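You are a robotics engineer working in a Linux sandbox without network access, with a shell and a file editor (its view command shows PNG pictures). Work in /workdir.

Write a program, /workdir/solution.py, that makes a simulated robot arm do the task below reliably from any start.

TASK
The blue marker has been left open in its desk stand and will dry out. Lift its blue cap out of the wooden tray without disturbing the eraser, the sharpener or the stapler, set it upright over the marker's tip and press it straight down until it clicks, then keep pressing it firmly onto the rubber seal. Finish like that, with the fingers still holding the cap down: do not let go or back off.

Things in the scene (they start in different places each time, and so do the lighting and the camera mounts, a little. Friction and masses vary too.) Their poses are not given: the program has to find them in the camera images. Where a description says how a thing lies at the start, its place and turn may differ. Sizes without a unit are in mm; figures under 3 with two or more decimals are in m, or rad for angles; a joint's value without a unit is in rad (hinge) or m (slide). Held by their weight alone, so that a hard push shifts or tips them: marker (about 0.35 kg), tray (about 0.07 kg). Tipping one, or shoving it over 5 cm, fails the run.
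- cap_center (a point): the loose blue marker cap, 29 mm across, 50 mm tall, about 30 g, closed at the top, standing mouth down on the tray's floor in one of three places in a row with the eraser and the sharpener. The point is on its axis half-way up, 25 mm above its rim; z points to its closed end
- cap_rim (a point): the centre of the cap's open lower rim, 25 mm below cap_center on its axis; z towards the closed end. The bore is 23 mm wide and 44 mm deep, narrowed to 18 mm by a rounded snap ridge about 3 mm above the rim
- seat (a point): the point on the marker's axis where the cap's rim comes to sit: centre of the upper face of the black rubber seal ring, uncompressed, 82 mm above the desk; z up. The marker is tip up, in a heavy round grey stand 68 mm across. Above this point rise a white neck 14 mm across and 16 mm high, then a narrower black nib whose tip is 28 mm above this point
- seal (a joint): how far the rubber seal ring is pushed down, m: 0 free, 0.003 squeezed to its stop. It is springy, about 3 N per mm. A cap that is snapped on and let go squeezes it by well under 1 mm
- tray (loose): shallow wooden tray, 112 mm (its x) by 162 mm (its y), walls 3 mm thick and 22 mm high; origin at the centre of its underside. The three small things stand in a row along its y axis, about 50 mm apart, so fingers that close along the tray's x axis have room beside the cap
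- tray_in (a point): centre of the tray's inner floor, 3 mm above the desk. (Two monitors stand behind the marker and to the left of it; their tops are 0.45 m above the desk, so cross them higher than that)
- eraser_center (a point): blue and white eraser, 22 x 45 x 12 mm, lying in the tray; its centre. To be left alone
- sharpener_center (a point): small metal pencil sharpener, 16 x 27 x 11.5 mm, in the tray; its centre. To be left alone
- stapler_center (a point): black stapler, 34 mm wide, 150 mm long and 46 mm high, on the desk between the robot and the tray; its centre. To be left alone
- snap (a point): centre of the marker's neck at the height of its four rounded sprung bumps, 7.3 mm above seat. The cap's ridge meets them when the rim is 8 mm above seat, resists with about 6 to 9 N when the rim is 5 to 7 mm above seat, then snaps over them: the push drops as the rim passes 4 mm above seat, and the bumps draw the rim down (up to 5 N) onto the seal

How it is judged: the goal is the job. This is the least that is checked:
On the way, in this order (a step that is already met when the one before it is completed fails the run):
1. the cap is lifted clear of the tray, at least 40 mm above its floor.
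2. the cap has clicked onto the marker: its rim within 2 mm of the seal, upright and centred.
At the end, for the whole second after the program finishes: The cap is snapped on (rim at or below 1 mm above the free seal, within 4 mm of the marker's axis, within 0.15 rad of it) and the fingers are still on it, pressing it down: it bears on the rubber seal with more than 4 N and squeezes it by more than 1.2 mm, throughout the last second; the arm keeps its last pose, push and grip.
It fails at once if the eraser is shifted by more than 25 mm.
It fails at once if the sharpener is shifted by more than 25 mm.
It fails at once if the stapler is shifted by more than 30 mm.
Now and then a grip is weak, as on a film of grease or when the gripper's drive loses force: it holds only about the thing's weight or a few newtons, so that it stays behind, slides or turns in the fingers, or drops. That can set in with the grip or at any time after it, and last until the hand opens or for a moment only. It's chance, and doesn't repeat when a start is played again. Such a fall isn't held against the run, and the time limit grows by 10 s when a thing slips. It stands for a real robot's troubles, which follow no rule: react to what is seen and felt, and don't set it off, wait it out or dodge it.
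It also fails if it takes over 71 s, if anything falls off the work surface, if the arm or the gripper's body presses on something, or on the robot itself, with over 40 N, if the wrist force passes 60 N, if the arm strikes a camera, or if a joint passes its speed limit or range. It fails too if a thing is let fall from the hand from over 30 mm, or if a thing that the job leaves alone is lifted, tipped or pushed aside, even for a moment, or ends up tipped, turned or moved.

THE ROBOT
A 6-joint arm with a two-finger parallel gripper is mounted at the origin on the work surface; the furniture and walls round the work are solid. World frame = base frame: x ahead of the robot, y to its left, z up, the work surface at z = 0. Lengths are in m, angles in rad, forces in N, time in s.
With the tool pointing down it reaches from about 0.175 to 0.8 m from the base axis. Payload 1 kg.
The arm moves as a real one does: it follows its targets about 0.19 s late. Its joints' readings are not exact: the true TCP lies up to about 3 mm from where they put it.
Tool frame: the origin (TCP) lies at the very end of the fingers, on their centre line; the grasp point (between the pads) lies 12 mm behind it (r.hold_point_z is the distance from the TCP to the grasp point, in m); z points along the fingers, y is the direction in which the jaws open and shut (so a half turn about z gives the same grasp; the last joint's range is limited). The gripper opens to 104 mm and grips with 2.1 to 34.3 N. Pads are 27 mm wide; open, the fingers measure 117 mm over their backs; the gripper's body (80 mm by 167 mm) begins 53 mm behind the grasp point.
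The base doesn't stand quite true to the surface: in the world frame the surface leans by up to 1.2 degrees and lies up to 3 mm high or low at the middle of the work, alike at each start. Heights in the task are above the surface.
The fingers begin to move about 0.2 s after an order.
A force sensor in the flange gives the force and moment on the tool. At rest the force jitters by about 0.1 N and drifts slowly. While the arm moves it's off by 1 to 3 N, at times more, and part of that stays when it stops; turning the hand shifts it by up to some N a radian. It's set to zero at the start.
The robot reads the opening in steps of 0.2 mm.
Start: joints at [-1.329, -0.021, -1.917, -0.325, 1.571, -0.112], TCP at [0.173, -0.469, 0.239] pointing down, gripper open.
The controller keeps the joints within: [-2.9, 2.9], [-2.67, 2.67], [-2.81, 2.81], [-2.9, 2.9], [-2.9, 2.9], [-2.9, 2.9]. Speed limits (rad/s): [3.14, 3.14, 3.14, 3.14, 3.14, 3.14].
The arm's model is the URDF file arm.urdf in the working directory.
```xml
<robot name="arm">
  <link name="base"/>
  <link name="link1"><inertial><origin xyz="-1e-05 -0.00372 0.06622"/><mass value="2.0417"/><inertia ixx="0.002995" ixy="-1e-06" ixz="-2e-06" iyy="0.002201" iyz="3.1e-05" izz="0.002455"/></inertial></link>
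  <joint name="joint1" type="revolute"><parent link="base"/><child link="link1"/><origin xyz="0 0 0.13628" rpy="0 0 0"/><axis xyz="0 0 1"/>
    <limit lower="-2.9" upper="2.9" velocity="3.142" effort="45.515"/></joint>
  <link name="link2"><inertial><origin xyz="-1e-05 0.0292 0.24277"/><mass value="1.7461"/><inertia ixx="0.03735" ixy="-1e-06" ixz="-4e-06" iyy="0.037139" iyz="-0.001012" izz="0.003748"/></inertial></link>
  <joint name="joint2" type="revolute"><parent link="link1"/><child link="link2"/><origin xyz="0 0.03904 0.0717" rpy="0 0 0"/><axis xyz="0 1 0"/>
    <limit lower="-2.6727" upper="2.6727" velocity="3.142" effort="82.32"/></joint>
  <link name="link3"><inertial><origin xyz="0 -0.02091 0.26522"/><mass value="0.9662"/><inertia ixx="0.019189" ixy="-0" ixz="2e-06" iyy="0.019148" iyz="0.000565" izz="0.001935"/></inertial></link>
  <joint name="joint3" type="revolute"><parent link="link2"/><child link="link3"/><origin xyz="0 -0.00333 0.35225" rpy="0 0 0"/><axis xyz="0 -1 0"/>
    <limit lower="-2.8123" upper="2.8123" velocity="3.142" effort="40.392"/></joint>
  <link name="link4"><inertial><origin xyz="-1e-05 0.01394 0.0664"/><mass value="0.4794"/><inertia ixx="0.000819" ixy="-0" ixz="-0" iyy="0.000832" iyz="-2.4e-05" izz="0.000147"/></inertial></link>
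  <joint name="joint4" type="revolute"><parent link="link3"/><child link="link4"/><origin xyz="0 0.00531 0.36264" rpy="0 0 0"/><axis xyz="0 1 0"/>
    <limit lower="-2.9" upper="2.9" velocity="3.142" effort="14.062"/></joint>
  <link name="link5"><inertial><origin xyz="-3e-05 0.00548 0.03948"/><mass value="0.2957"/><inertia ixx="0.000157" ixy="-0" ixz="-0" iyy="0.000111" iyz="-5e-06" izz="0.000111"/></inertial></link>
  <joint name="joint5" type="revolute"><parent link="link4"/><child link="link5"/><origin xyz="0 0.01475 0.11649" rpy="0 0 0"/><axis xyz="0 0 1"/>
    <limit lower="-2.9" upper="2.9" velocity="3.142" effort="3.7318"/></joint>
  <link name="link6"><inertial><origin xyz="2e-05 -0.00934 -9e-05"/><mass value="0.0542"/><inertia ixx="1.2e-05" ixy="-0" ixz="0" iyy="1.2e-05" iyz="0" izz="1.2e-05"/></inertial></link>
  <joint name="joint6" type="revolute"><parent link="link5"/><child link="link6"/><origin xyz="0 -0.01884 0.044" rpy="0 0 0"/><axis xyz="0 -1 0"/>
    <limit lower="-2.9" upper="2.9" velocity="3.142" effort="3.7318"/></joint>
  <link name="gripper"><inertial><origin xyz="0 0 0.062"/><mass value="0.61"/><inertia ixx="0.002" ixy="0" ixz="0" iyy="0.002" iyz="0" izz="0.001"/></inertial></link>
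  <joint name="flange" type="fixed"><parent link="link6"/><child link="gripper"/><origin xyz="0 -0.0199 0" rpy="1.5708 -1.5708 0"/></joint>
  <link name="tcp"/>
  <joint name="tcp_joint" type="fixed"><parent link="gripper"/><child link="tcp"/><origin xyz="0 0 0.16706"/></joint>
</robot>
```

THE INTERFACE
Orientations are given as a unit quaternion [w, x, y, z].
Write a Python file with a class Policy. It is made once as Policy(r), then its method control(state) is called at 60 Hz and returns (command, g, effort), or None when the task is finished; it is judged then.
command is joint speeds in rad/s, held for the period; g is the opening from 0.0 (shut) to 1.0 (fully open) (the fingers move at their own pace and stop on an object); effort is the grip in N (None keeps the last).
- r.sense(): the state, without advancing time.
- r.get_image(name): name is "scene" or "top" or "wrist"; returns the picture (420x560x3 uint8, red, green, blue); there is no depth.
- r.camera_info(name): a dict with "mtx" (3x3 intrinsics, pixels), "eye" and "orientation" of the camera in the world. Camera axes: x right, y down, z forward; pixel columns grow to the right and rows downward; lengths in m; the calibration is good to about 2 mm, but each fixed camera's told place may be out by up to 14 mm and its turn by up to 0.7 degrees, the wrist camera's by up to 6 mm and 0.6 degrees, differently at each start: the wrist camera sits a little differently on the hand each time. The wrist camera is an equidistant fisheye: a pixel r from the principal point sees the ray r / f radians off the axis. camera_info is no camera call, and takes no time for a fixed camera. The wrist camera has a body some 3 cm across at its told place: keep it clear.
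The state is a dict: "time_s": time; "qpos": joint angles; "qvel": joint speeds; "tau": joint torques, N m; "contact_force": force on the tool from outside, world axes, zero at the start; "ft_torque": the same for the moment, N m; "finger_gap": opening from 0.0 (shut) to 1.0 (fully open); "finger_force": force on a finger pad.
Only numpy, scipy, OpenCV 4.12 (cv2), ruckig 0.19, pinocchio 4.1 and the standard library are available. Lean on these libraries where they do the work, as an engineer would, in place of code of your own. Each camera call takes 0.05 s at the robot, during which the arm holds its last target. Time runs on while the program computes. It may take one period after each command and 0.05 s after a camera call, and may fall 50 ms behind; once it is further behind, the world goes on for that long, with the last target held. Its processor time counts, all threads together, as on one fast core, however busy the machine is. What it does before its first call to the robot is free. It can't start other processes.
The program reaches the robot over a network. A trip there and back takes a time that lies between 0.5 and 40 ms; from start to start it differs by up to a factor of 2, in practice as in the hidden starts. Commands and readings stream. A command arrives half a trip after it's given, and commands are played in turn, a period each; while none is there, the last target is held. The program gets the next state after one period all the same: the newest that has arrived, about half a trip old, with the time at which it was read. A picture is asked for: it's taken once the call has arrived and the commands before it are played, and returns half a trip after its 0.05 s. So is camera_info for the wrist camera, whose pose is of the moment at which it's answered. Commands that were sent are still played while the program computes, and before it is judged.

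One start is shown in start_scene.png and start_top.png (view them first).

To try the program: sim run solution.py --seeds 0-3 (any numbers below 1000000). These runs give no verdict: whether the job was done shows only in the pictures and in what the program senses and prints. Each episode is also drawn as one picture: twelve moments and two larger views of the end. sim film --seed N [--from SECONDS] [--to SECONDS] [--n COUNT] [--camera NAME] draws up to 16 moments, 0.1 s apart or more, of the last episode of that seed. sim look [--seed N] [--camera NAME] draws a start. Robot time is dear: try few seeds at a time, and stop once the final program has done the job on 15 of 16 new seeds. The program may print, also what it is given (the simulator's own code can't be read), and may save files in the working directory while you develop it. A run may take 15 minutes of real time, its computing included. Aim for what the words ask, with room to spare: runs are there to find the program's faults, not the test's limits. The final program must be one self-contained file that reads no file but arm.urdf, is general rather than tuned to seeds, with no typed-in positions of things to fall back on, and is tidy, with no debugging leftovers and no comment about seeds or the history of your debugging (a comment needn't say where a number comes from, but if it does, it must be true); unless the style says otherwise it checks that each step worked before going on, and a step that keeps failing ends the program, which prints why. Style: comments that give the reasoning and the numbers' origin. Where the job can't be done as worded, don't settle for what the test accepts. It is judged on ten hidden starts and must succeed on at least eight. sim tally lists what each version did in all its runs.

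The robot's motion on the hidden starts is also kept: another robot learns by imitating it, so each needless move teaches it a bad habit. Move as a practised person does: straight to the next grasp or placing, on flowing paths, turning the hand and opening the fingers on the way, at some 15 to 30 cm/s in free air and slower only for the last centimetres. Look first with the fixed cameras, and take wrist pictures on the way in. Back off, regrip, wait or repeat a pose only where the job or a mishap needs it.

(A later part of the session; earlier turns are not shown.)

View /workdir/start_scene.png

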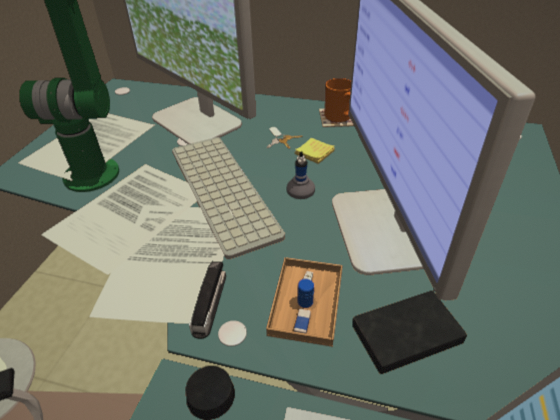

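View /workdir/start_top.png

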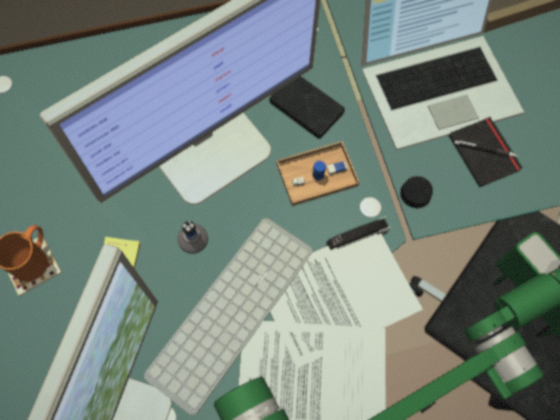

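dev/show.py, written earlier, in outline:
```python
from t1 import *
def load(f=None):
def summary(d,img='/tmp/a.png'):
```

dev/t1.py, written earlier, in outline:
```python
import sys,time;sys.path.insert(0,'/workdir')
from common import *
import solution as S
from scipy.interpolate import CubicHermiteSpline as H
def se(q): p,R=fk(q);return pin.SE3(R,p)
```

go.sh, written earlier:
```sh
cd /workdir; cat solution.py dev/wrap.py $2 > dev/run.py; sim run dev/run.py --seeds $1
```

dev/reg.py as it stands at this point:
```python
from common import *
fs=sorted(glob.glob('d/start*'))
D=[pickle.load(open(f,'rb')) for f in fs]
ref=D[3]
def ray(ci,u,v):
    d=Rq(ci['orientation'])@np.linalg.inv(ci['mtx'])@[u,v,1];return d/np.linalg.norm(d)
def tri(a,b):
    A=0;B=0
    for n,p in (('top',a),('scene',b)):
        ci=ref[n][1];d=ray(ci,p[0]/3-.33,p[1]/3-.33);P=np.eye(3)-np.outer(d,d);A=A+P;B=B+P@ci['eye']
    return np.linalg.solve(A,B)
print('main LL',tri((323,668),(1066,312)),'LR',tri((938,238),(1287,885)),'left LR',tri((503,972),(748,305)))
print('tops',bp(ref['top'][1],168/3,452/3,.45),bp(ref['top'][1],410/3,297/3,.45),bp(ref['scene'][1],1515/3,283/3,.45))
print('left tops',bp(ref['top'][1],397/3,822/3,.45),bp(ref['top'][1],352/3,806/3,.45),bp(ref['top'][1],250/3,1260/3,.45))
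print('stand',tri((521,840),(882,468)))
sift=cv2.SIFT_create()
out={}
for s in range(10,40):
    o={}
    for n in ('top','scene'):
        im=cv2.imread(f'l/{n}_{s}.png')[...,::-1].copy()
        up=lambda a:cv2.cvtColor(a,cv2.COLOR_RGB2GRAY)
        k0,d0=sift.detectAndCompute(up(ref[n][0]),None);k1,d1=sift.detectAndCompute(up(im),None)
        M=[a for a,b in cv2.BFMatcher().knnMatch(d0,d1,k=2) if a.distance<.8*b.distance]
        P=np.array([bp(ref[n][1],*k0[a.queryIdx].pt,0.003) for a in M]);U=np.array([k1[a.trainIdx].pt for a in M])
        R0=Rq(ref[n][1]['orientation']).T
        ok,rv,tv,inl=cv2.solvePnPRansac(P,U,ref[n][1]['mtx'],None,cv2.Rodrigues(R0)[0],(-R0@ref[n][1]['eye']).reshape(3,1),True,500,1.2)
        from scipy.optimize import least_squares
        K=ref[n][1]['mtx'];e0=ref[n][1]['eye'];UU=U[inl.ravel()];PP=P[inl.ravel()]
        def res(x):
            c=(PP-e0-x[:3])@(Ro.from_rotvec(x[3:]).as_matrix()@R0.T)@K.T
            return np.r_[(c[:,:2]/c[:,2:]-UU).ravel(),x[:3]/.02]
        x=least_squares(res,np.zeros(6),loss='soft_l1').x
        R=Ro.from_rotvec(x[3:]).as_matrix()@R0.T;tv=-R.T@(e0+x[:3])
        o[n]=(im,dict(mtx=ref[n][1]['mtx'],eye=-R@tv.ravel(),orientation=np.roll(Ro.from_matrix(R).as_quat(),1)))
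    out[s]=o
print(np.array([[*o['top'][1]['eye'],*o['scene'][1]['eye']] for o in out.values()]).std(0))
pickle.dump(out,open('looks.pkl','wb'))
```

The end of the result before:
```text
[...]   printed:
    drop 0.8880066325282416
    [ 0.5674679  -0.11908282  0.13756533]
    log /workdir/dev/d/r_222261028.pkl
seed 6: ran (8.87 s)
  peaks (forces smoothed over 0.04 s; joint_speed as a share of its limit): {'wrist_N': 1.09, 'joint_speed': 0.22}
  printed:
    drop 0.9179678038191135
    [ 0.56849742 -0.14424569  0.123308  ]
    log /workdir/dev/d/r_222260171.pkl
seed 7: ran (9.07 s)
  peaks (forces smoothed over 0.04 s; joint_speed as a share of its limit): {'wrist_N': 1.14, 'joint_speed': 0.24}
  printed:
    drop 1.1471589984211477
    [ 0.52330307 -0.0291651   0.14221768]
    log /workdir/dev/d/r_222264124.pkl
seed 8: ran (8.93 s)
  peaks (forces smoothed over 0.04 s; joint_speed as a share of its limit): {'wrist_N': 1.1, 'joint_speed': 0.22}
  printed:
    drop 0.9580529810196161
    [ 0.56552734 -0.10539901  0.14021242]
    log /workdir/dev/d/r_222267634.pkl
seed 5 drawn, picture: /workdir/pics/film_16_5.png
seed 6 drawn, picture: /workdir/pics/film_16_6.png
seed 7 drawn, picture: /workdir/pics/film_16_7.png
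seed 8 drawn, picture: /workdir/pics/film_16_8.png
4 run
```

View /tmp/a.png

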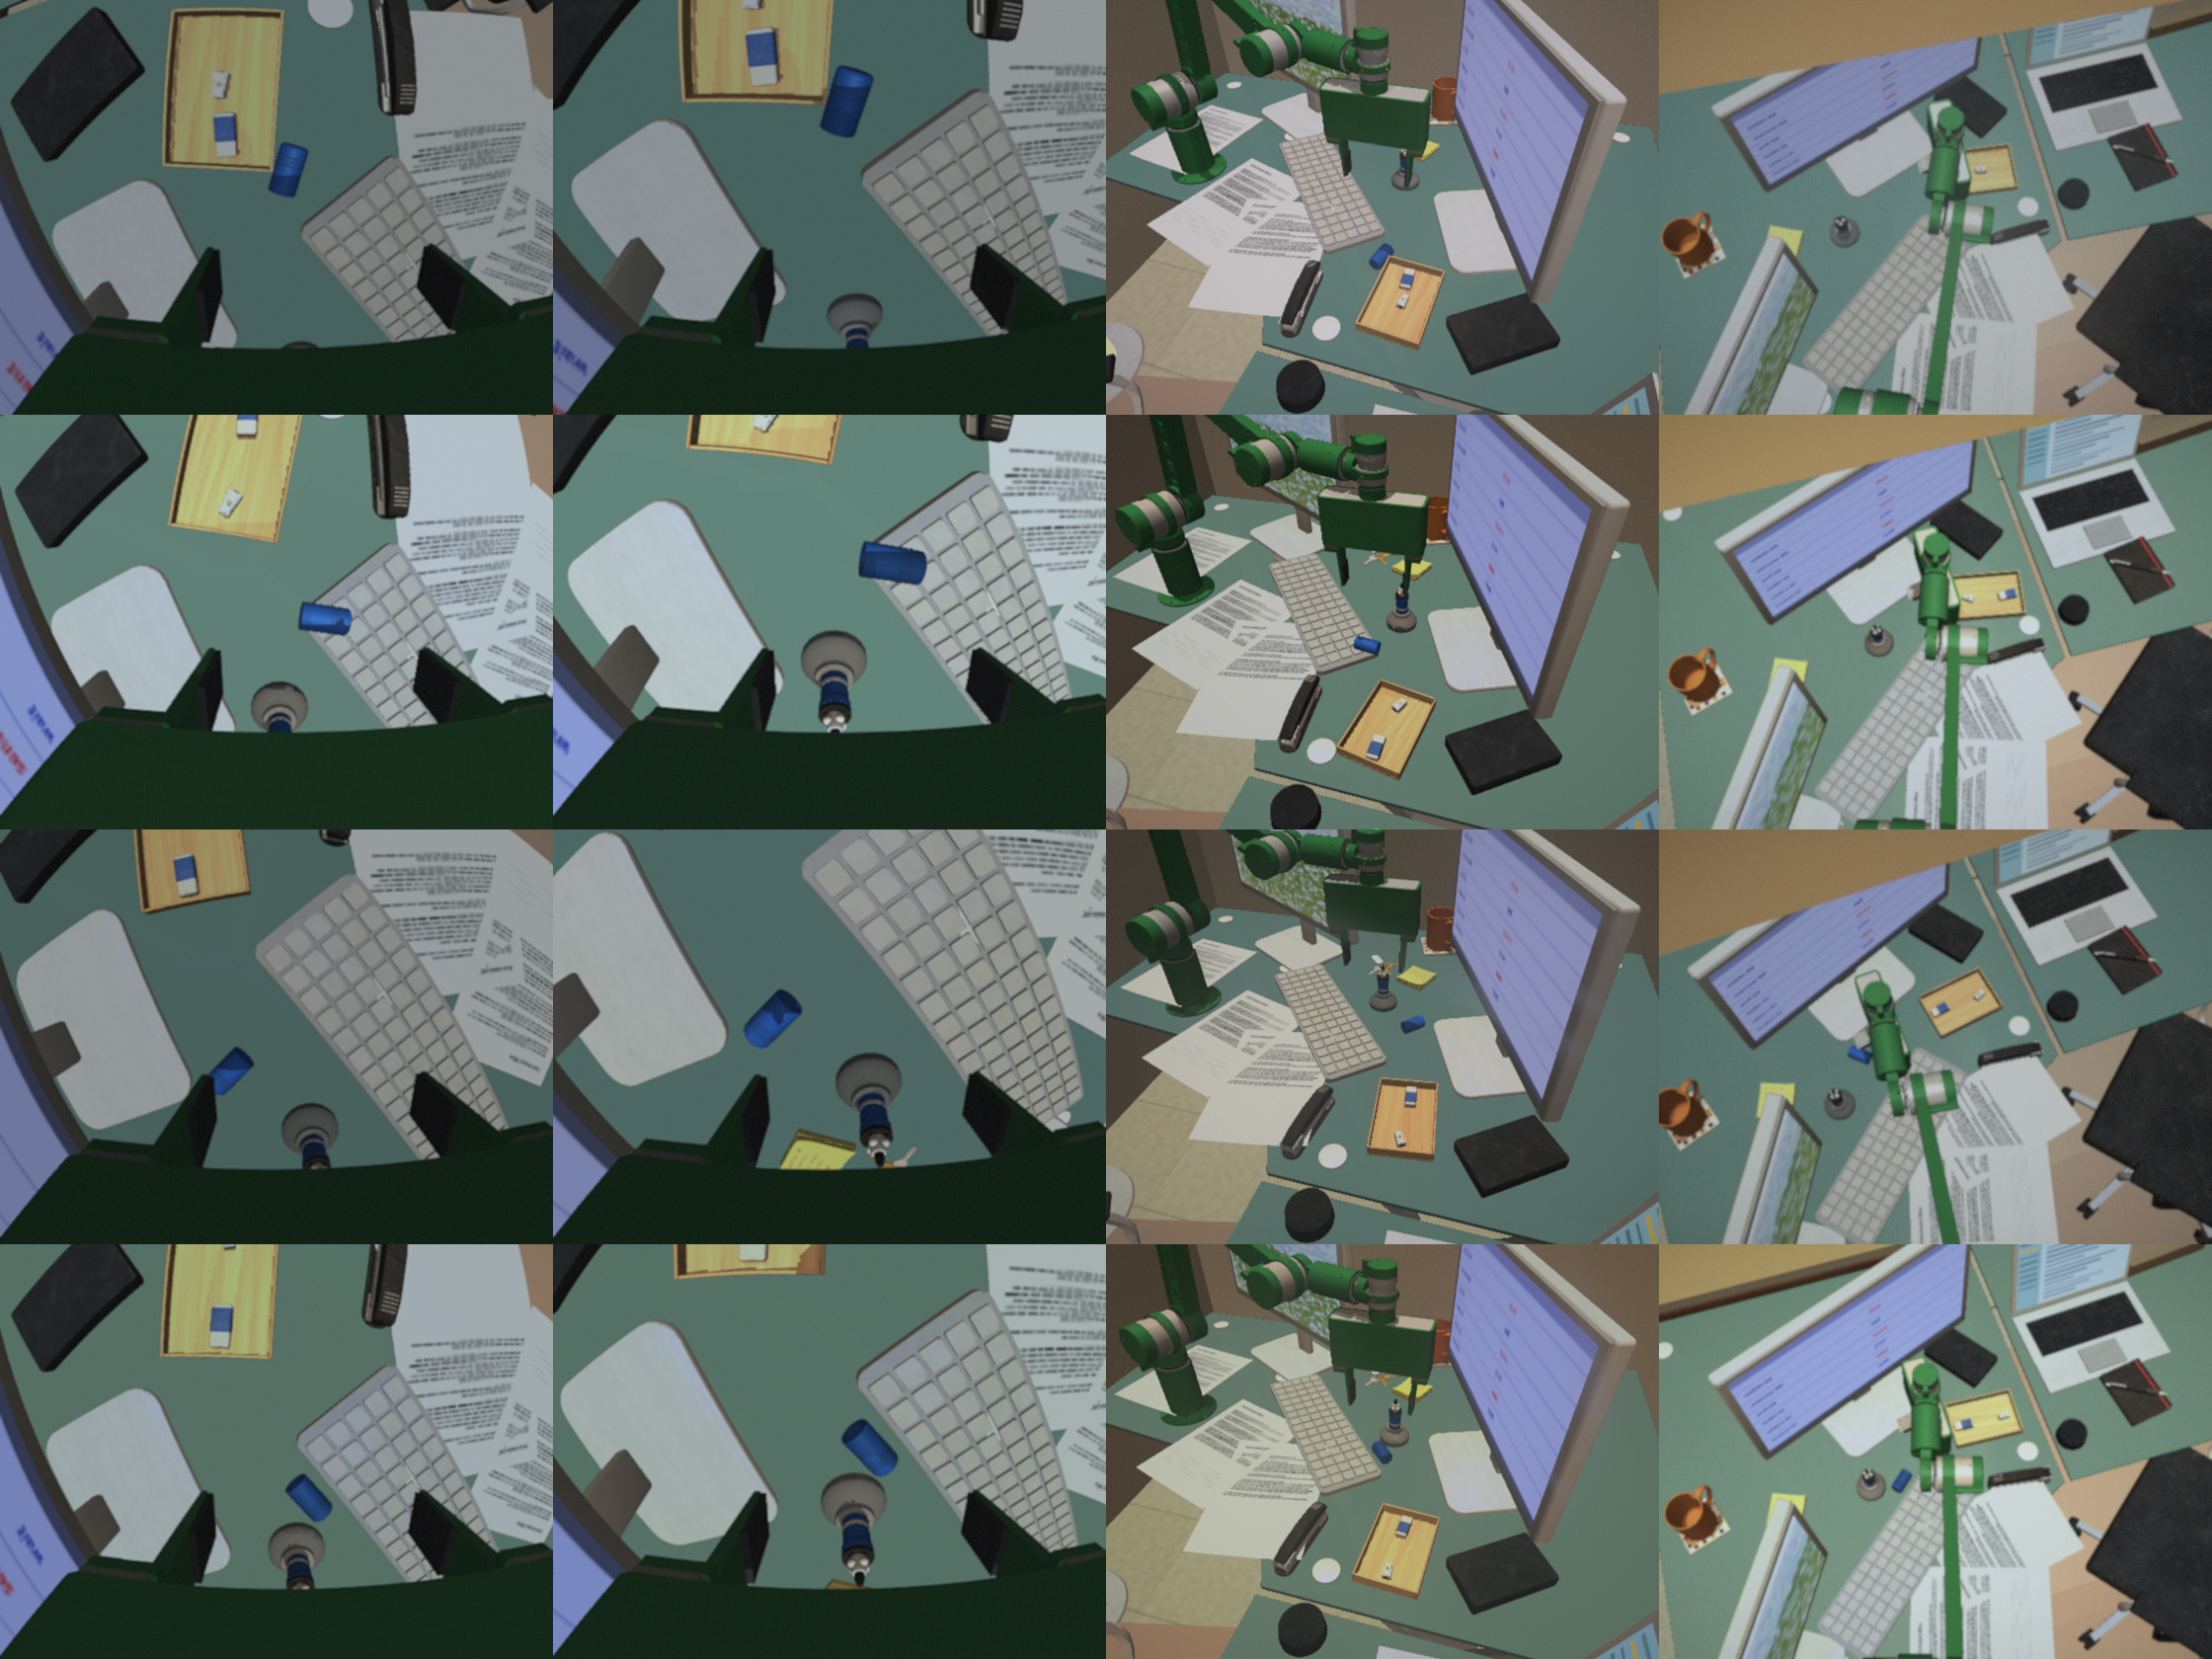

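```bash
cd /workdir/dev; python -c "
from show import *
R=[]
C=[[(292,171),(297,103)],[(329,207),(344,150)],[(232,244),(222,192)],[(312,256),(320,205)]]
for f,c in zip(sorted(glob.glob('d/r_*'))[-4:],C):
    d=load(f);R.append(np.vstack([cv2.resize(p['im'][v-45:v+45,u-45:u+45],None,fx=5.5,fy=5.5,interpolation=cv2.INTER_CUBIC) for p,(u,v) in zip(d['pics'][-2:],c)]))
cv2.imwrite('/tmp/a.png',(255*(np.hstack(R)[...,::-1]/255)**.7).astype('u1'))"; sh go.sh 12; sh go.sh 37; sh go.sh 29
```

View /tmp/a.png

```text
seed 12: stopped at 6.24 s: the force at the wrist passed 60 N (6.24 s)
  peaks (forces smoothed over 0.04 s; joint_speed as a share of its limit): {'wrist_N': 61.27, 'joint_speed': 0.35}
seed 12 drawn, picture: /workdir/pics/film_17_12.png
1 run
seed 37: stopped at 5.67 s: the force at the wrist passed 60 N (5.67 s)
  peaks (forces smoothed over 0.04 s; joint_speed as a share of its limit): {'wrist_N': 64.52, 'joint_speed': 0.35}
seed 37 drawn, picture: /workdir/pics/film_18_37.png
1 run
seed 29: ran (11.66 s)
  peaks (forces smoothed over 0.04 s; joint_speed as a share of its limit): {'wrist_N': 13.74, 'joint_speed': 0.34}
  printed:
    log /workdir/dev/d/r_222360067.pkl
seed 29 drawn, picture: /workdir/pics/film_19_29.png
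1 run
```

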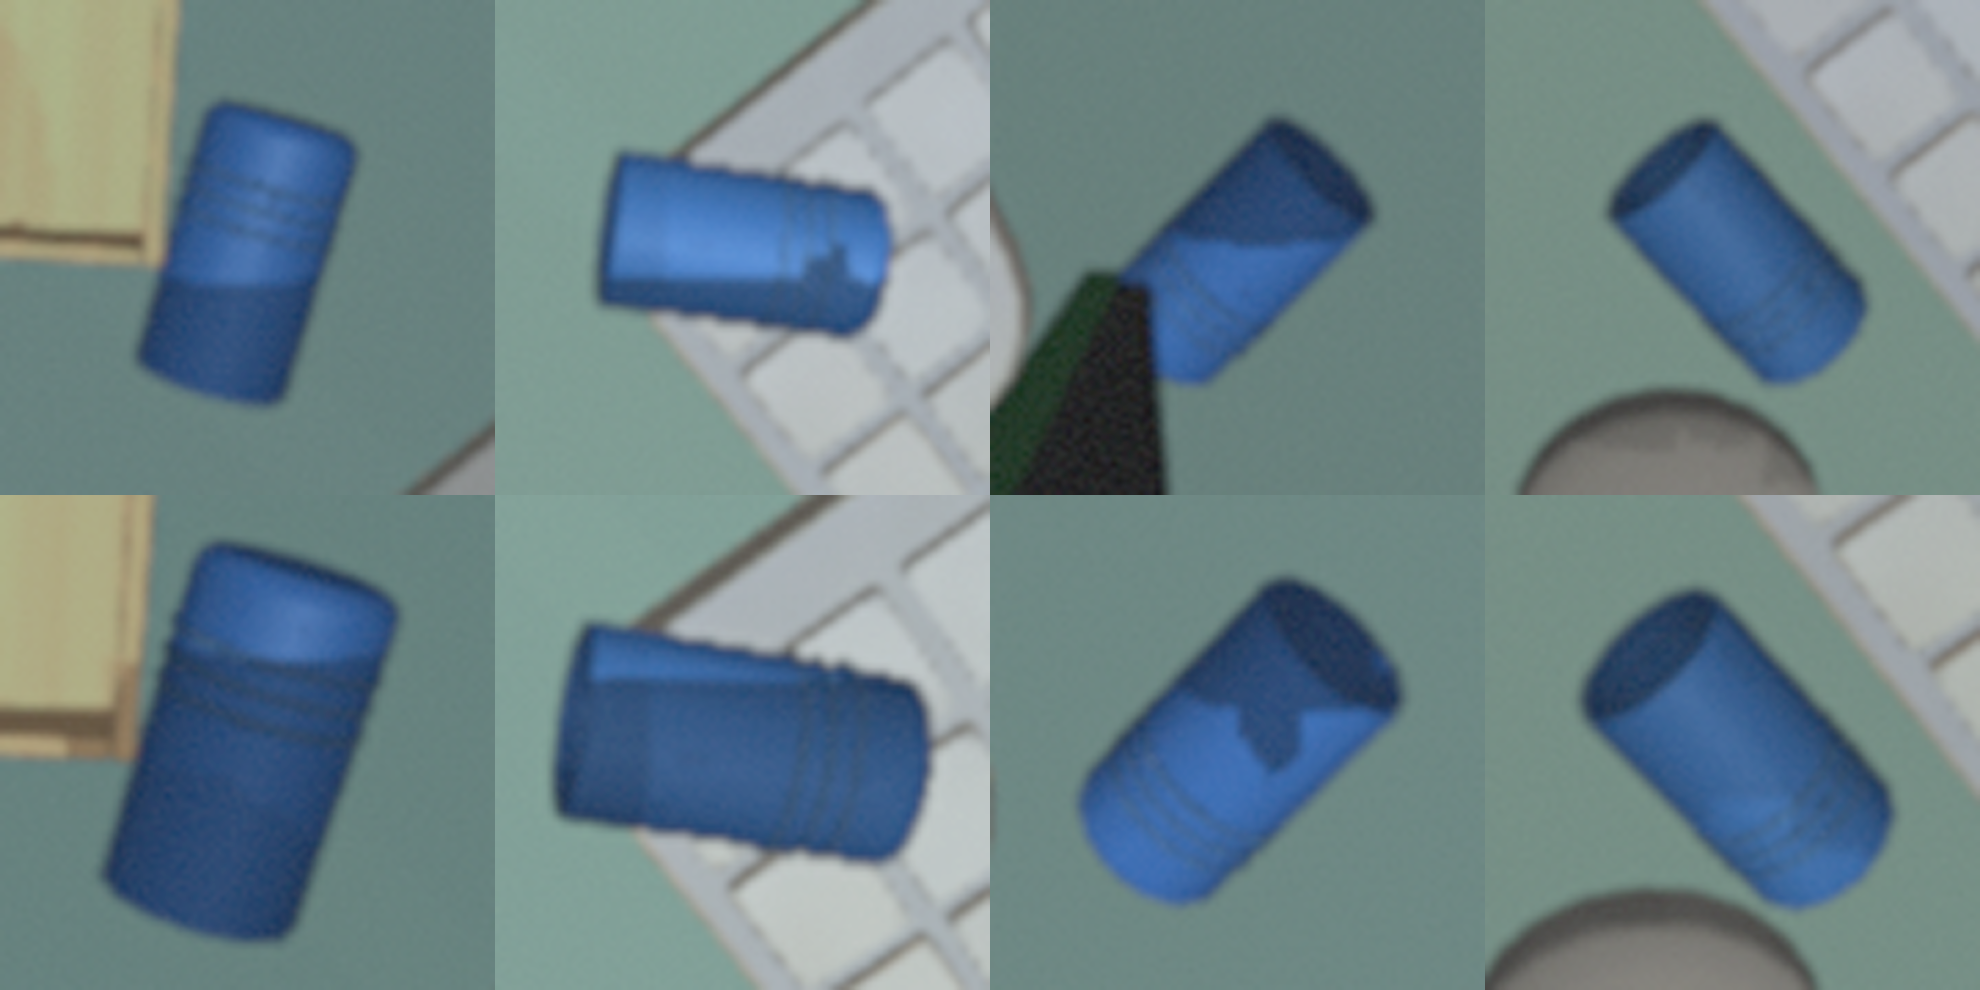

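```bash
cd /workdir/dev; cat > stop.py <<'E'
_P=Policy
class Policy(_P):
    def run(s):
        for _ in super().run():
            if np.linalg.norm(s.state['contact_force'][:2])>9:
                s.picture();s.fixed_view('scene');s.fixed_view('top');return
            yield
E
sh go.sh 12 dev/stop.py; python show.py - 3 5.2 | grep -v fingers; python -c "
from show import *
d=load();print(d['layout'])"
```

View /tmp/a.png

```text
seed 12: ran (7.53 s)
  peaks (forces smoothed over 0.04 s; joint_speed as a share of its limit): {'wrist_N': 54.44, 'joint_speed': 0.35}
  printed:
    log /workdir/dev/d/r_222383781.pkl
seed 12 drawn, picture: /workdir/pics/film_20_12.png
1 run
1 1.82 v0.27 cap True 1.0 [ 591.6 -279.3    2.9] [ 0.2 -0.1] [ 1.8  1.9  2.3 11.4  9.3] 5
2 2.22 v0.24 cap True 1.0 [ 589.3 -278.2    1.9] [ 0.2 -0.2] [ 0.8  1.1  1.  10.3  6.1] 6
3 2.68 v0.13 cap True 1.0 [ 587.3 -280.8    3.9] [ 0.1 -0.3] [0.2 0.6 0.6 8.9 4.3] 4
4 5.27 v0.24 cap True 0.87 [19.6  0.2 19.8] [-28.1   0. ] [ 0.2  0.1  0.4  3.  12.8] 3
4 5.27 v0.24 marker True 0.94 [617.7 144.4   4.9] [ 0.1 -0.2] [0.8 1.7 1.6 9.7 6.1] 8
5 5.66 v0.15 cap True 0.93 [19.7  0.2 19.6] [-28.   0.] [ 0.2  0.1  0.3  2.9 12.2] 6
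5 5.66 v0.15 marker True 0.95 [617.5 142.2   5.2] [-0.2 -0.3] [0.6 0.6 1.1 5.  4.6] 4
5.30 [590.3 113.5 176.5] [  0.9 -27.5  -6.3] rim 56.3 [ 0.2  3.1 -0.1] gap 28.2 ff 30.0
5.35 [592.8 119.  176.9] [ -1.9 -25.5  -5. ] rim 58.1 [ 1.   2.3 -0.4] gap 28.2 ff 30.0
5.40 [597.3 124.4 176.9] [ -6.8 -24.3  -3.8] rim 59.2 [ 0.8  3.1 -0.5] gap 28.2 ff 30.0
5.45 [603.8 129.8 176.9] [-12.9 -23.6  -2.2] rim 60.8 [ 0.4  1.6 -1.2] gap 28.2 ff 30.0
5.50 [611.3 135.1 176.8] [-18.3 -23.1  -0.6] rim 62.5 [ 0.8  2.2 -0.5] gap 28.2 ff 30.0
5.55 [617.5 140.5 176.8] [-21.3 -22.9   0.3] rim 63.4 [ 0.1  3.  -0.1] gap 28.2 ff 30.0
5.60 [621.7 144.7 176.8] [-20.9 -21.7   1. ] rim 64.4 [ 0.4  1.5 -1.2] gap 28.2 ff 30.0
5.71 [624.  147.  175.6] [-12.5 -13.1   3.1] rim 64.7 [ 1.3  2.2 -1.1] gap 28.2 ff 30.0
5.76 [624.3 147.2 172.8] [-9.1 -9.8  5.9] rim 64.6 [ 1.2  2.5 -0.8] gap 28.2 ff 30.0
5.81 [624.  145.8 169.8] [-5.8 -5.3  8.4] rim 64.2 [1.  2.9 0.6] gap 28.2 ff 30.0
5.86 [624.  145.2 166.8] [-3.6 -2.4 10.2] rim 63.0 [1.5 2.  0.9] gap 28.2 ff 30.0
5.91 [624.  145.2 163.8] [-2.3 -1.2 11. ] rim 60.8 [ 1.4  2.8 -0.1] gap 28.2 ff 30.0
5.96 [624.  145.2 160.8] [-1.4 -0.7 11.5] rim 58.3 [1.1 2.6 0.4] gap 28.2 ff 30.0
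6.01 [624.  145.2 157.8] [-0.7 -0.5 12.2] rim 56.0 [-3.2  1.1  3.7] gap 28.2 ff 32.9
(array([ 0.588 , -0.2886,  0.003 ]), np.float64(1.4172148893652805), array([0.6201, 0.1384, 0.    ]), (array([ 0.7979, -0.2848,  0.    ], dtype=float32), array([-0.9274, -0.3739,  0.    ])))
```

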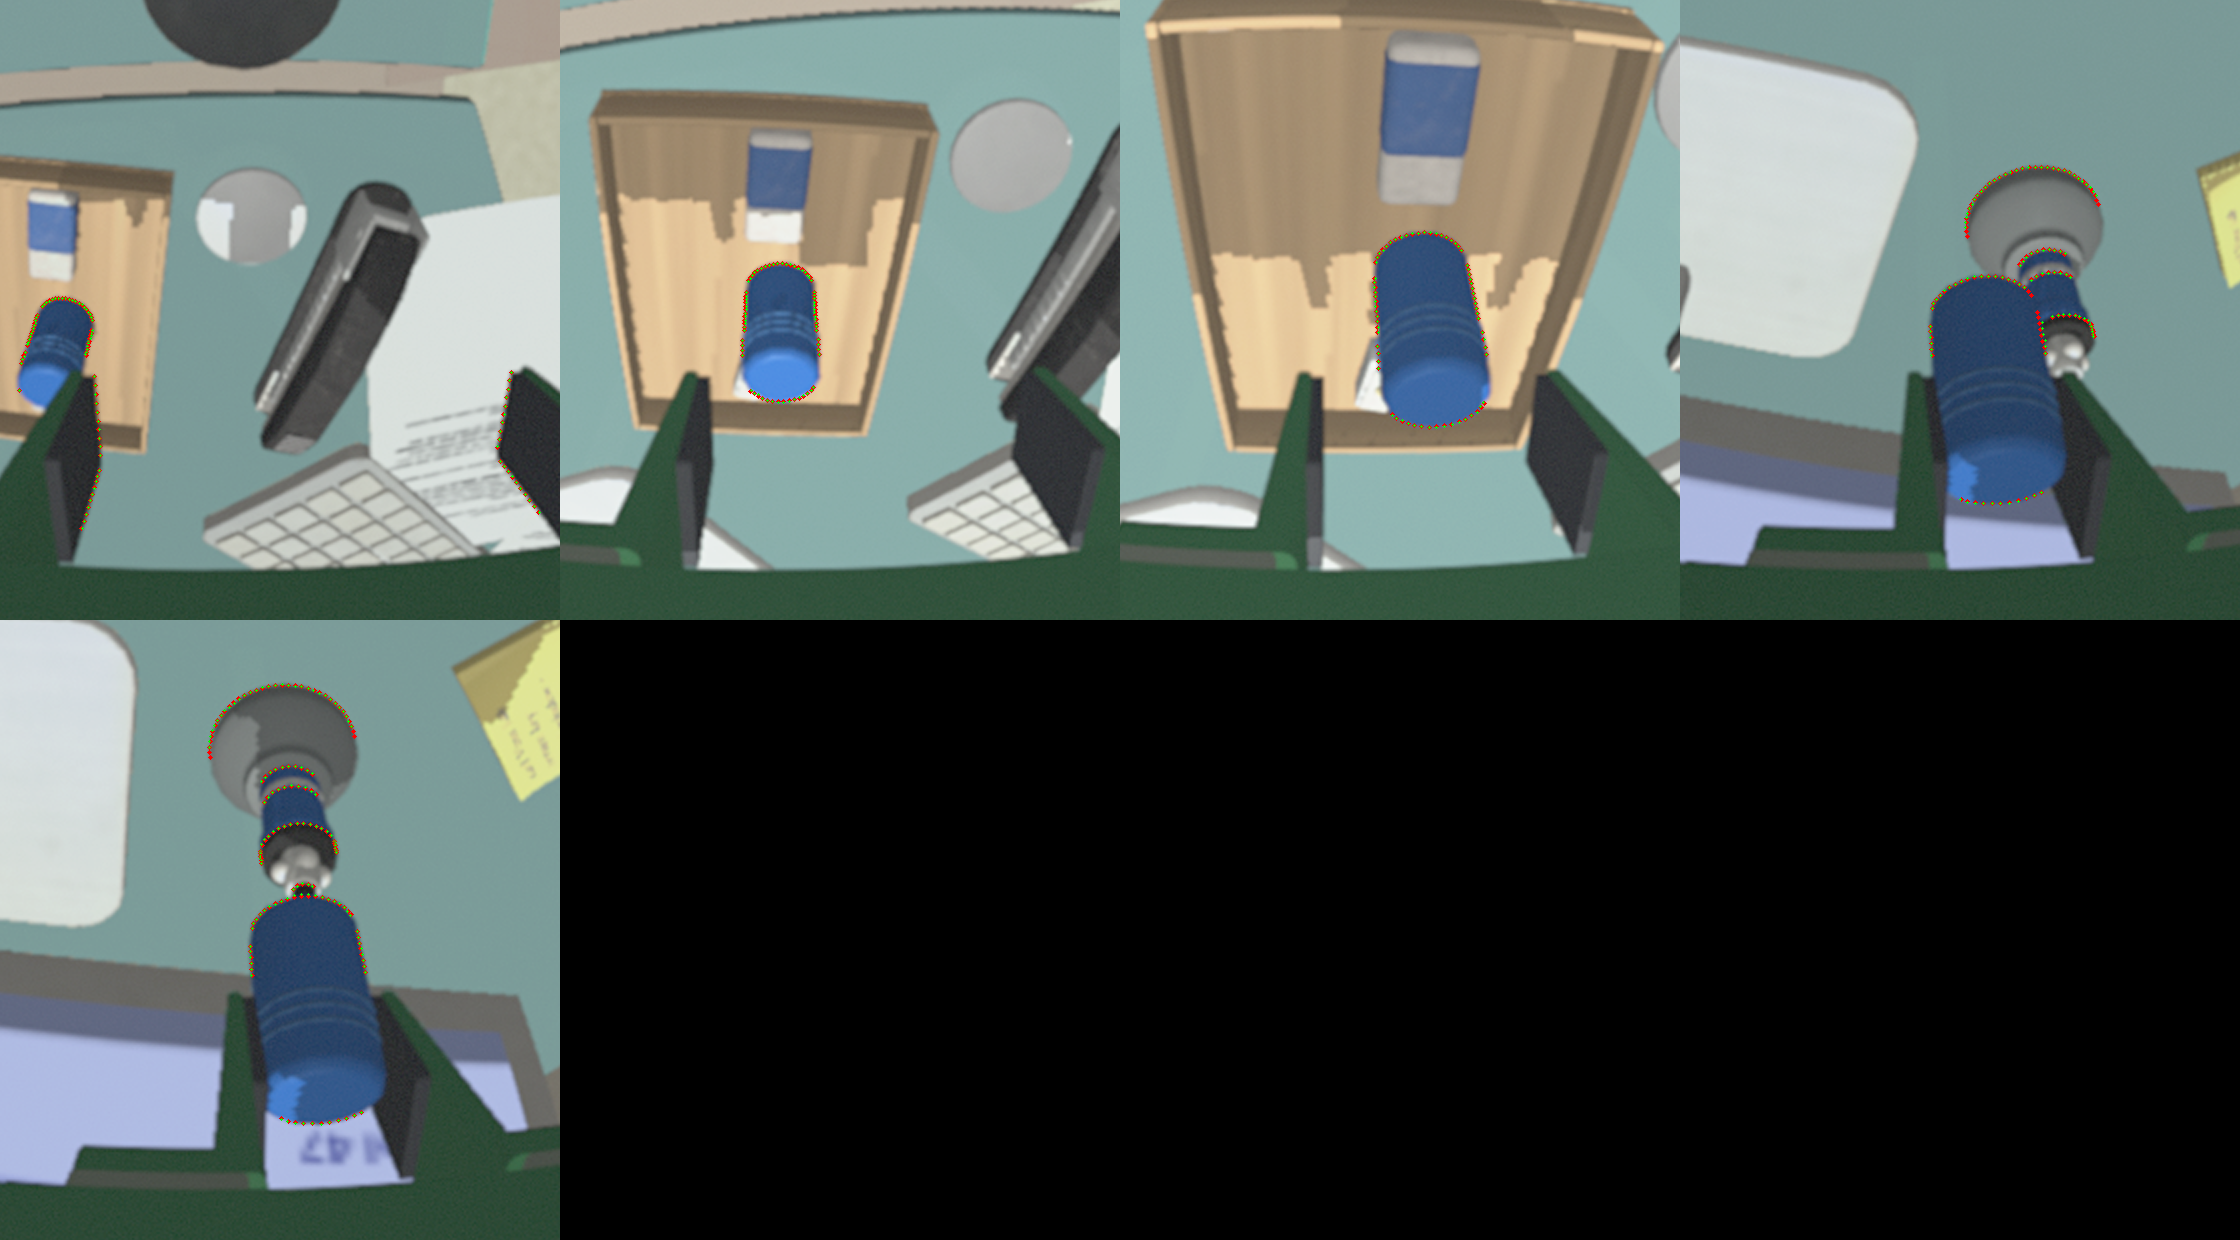

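```bash
cd /workdir; for s in $(seq 40 139); do f=$(sim look --seed $s --camera scene | cut -d' ' -f2); mv $f dev/l/scene_$s.png; done; cd dev; sed -e "s/range(10,40)/range(10,140)/; s/for n in ('top','scene'):\$/for n in ('scene',):/; s/^print(np.array(\[\[.*//; s/looks.pkl/looks2.pkl/" reg.py > reg2.py; python reg2.py >/dev/null; cat > t5.py <<'E'
from show import *
from scipy.optimize import least_squares
d=load('d/r_222383781.pkl');m=d['meas'][-1];T=S.Tracker(d['ci_wrist']['mtx'],pin.SE3(m['poses']['mount']));K=T.mtx;R=[]
for i in (4,5,6):
    p=d['pics'][i];b,a=p['before'],p['after'];h=H([b['time_s'],a['time_s']],[b['qpos'],a['qpos']],[b['qvel'],a['qvel']]);C=se(h(a['time_s']-.05))*T.poses['mount']
    im=p['im'].astype(float);g=S.greyness(im)
    for u in list(range(150,265,8))+list(range(395,420,5)):
        col=cv2.GaussianBlur(g[:,u-1:u+2].mean(1)[:,None],(1,3),0)[:,0];vs=[v for v in range(200,330) if col[v-6]<-.2 and im[v+4,u].mean()<95 and col[v+4]>-.08 and col[v]>-.15]
        if vs:
            x=(np.array([u,vs[0]-.5])-K[:2,2])/K[0,0];t=np.linalg.norm(x);R.append((C.translation,C.rotation@np.r_[x/t*np.sin(t),np.cos(t)],i))
def f(x):
    a=S.heading(x[2]+np.pi/2);P=S.heading(x[2])*x[0]+[0,0,x[1]]
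    return [(P-e)@S.unit(np.cross(a,r)) for e,r,i in R]
s=least_squares(f,[.63,.13,.38],loss='cauchy',f_scale=.0005);print(len(R),s.x,np.median(abs(s.fun)),'d',s.x[0]-S.heading(s.x[2])@m['poses']['marker'][:3,3])
L=pickle.load(open('looks2.pkl','rb'));X=[]
for k,o in L.items():
    l=S.survey(S.FixedView(*o['scene']))
    if l is None: print(k,'none');continue
    X.append([k,*l.marker[:2],(l.marker-l.monitor[0])@l.monitor[1],*l.cap[:2],np.degrees(l.tray_bearing)])
X=np.array(X);X[:,1]+=.0125;X[:,2]-=.018;d0=s.x[0]-X[:,1:3]@S.heading(s.x[2])[:2]
print(np.c_[X,d0][np.argsort(d0)][:22]);print(X.min(0),X.max(0));print(X[np.argsort(np.hypot(X[:,1]-.36,X[:,2]-.16))][:5]);print(X[np.argsort(X[:,2])][:5])
E
python t5.py
```

```text
54 [0.6399 0.1314 0.3762] 0.00016130687788871645 d 0.013363947947143018
50 none
[[ 48.       0.6214   0.1613   0.0159   0.5898  -0.2254  90.6846   0.0028]
 [ 37.       0.62     0.1485   0.006    0.542   -0.2663  80.6993   0.0087]
 [128.       0.623    0.1359   0.0224   0.5533  -0.1869  98.0971   0.0106]
 [ 12.       0.6173   0.144    0.0247   0.5745  -0.2775  81.2911   0.0129]
 [112.       0.5913   0.1377   0.0526   0.5873  -0.2064  84.8008   0.0394]
 [118.       0.5885   0.1184   0.0589   0.5857  -0.2266 100.2474   0.049 ]
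 [104.       0.5846   0.1157   0.065    0.5877  -0.2311  88.7353   0.0537]
 [ 40.       0.5875   0.1033   0.0684   0.5909  -0.1701  86.4272   0.0555]
 [ 29.       0.5683   0.121    0.0763   0.573   -0.2899  87.4271   0.0669]
 [ 42.       0.5651   0.1144   0.0774   0.5741  -0.2145  97.0001   0.0723]
 [ 59.       0.5679   0.1071   0.0727   0.6033  -0.3438 102.4436   0.0724]
 [ 99.       0.5525   0.1195   0.0885   0.5918  -0.1939  92.2498   0.0822]
 [133.       0.5443   0.1182   0.0958   0.573   -0.1805  99.7982   0.0903]
 [ 88.       0.5453   0.1051   0.1013   0.6111  -0.3175  86.5652   0.0942]
 [ 66.       0.5469   0.0915   0.1032   0.5838  -0.2176  89.3355   0.0977]
 [ 68.       0.5322   0.1155   0.1164   0.5836  -0.3066  91.0293   0.1025]
 [114.       0.5349   0.093    0.1167   0.5981  -0.2565  91.0385   0.1082]
 [ 63.       0.5271   0.108    0.1211   0.5796  -0.3226  85.7839   0.11  ]
 [ 41.       0.5413   0.0714   0.1093   0.5881  -0.3064  93.7073   0.1102]
 [ 22.       0.5298   0.0827   0.1249   0.5689  -0.1517  98.6116   0.1168]
 [ 39.       0.5324   0.0724   0.1241   0.5805  -0.221   84.3625   0.1182]
 [ 74.       0.5467   0.0319   0.1281   0.5861  -0.2649  95.834    0.1197]]
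[10.      0.4198 -0.1342  0.006   0.542  -0.3438 78.6195] [139.       0.623    0.1613   0.2107   0.6186  -0.1517 102.4436]
[[ 95.       0.4249   0.1524   0.2005   0.5877  -0.301   96.8721]
 [107.       0.4248   0.1479   0.2007   0.564   -0.2063 101.8387]
 [ 47.       0.4261   0.149    0.1929   0.586   -0.2176  99.0258]
 [ 19.       0.4198   0.1264   0.2107   0.5842  -0.1835  91.5706]
 [ 32.       0.424    0.1327   0.2071   0.5949  -0.2128  94.4063]]
[[25.      0.5646 -0.1342  0.186   0.593  -0.2856 97.3495]
 [64.      0.5572 -0.0375  0.1371  0.605  -0.3199 93.6864]
 [62.      0.5518 -0.0331  0.152   0.5881 -0.2878 99.1514]
 [46.      0.5469 -0.0312  0.1516  0.5895 -0.2705 96.6098]
 [83.      0.5392 -0.0282  0.1554  0.5984 -0.3145 88.2912]]
```

```bash
cd /workdir/dev; python -c "
from t1 import *
L=pickle.load(open('looks2.pkl','rb'));v=S.FixedView(*L[50]['scene']);print(S.find_tray(v) is None)
g=lambda a:np.dstack([np.clip(a,0,255).astype('u1')]*3)
cv2.imwrite('/tmp/a.png',np.hstack([L[50]['scene'][0][...,::-1],g(S.blueness(v.rgb)*600),g((S.warmth(v.rgb)>.3)*255)]))
om=cv2.minMaxLoc;R=[]
def mm(a,*m):
    r=om(a,*m);b=a.copy();cv2.circle(b,r[3],16,0,-1);R.append((r[1],om(b,*m)[1]));return r
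cv2.minMaxLoc=mm
for s,o in L.items():
    if s!=50:S.survey(S.FixedView(*o['scene']))
R=np.array(R).reshape(-1,2,2);print(R[...,0].min(0),np.sort(R[...,1]/R[...,0],0)[-4:])"
```

View /tmp/a.png

```text
True
[0.1241 0.0506] [[0.6447 0.0726]
 [0.6539 0.0783]
 [0.6731 0.0808]
 [0.7207 0.0876]]
```

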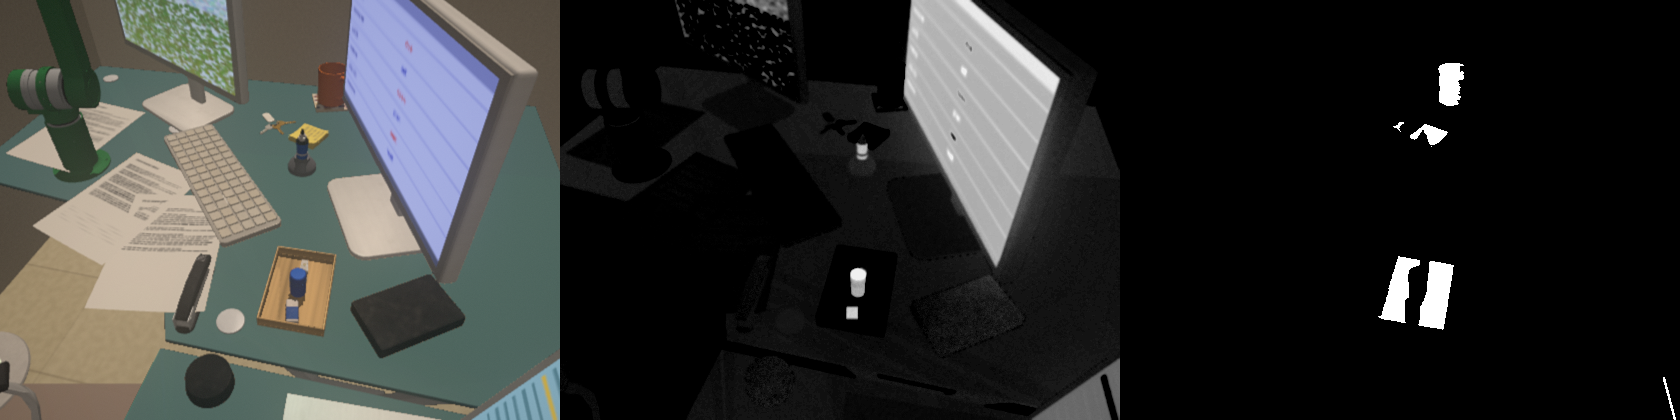

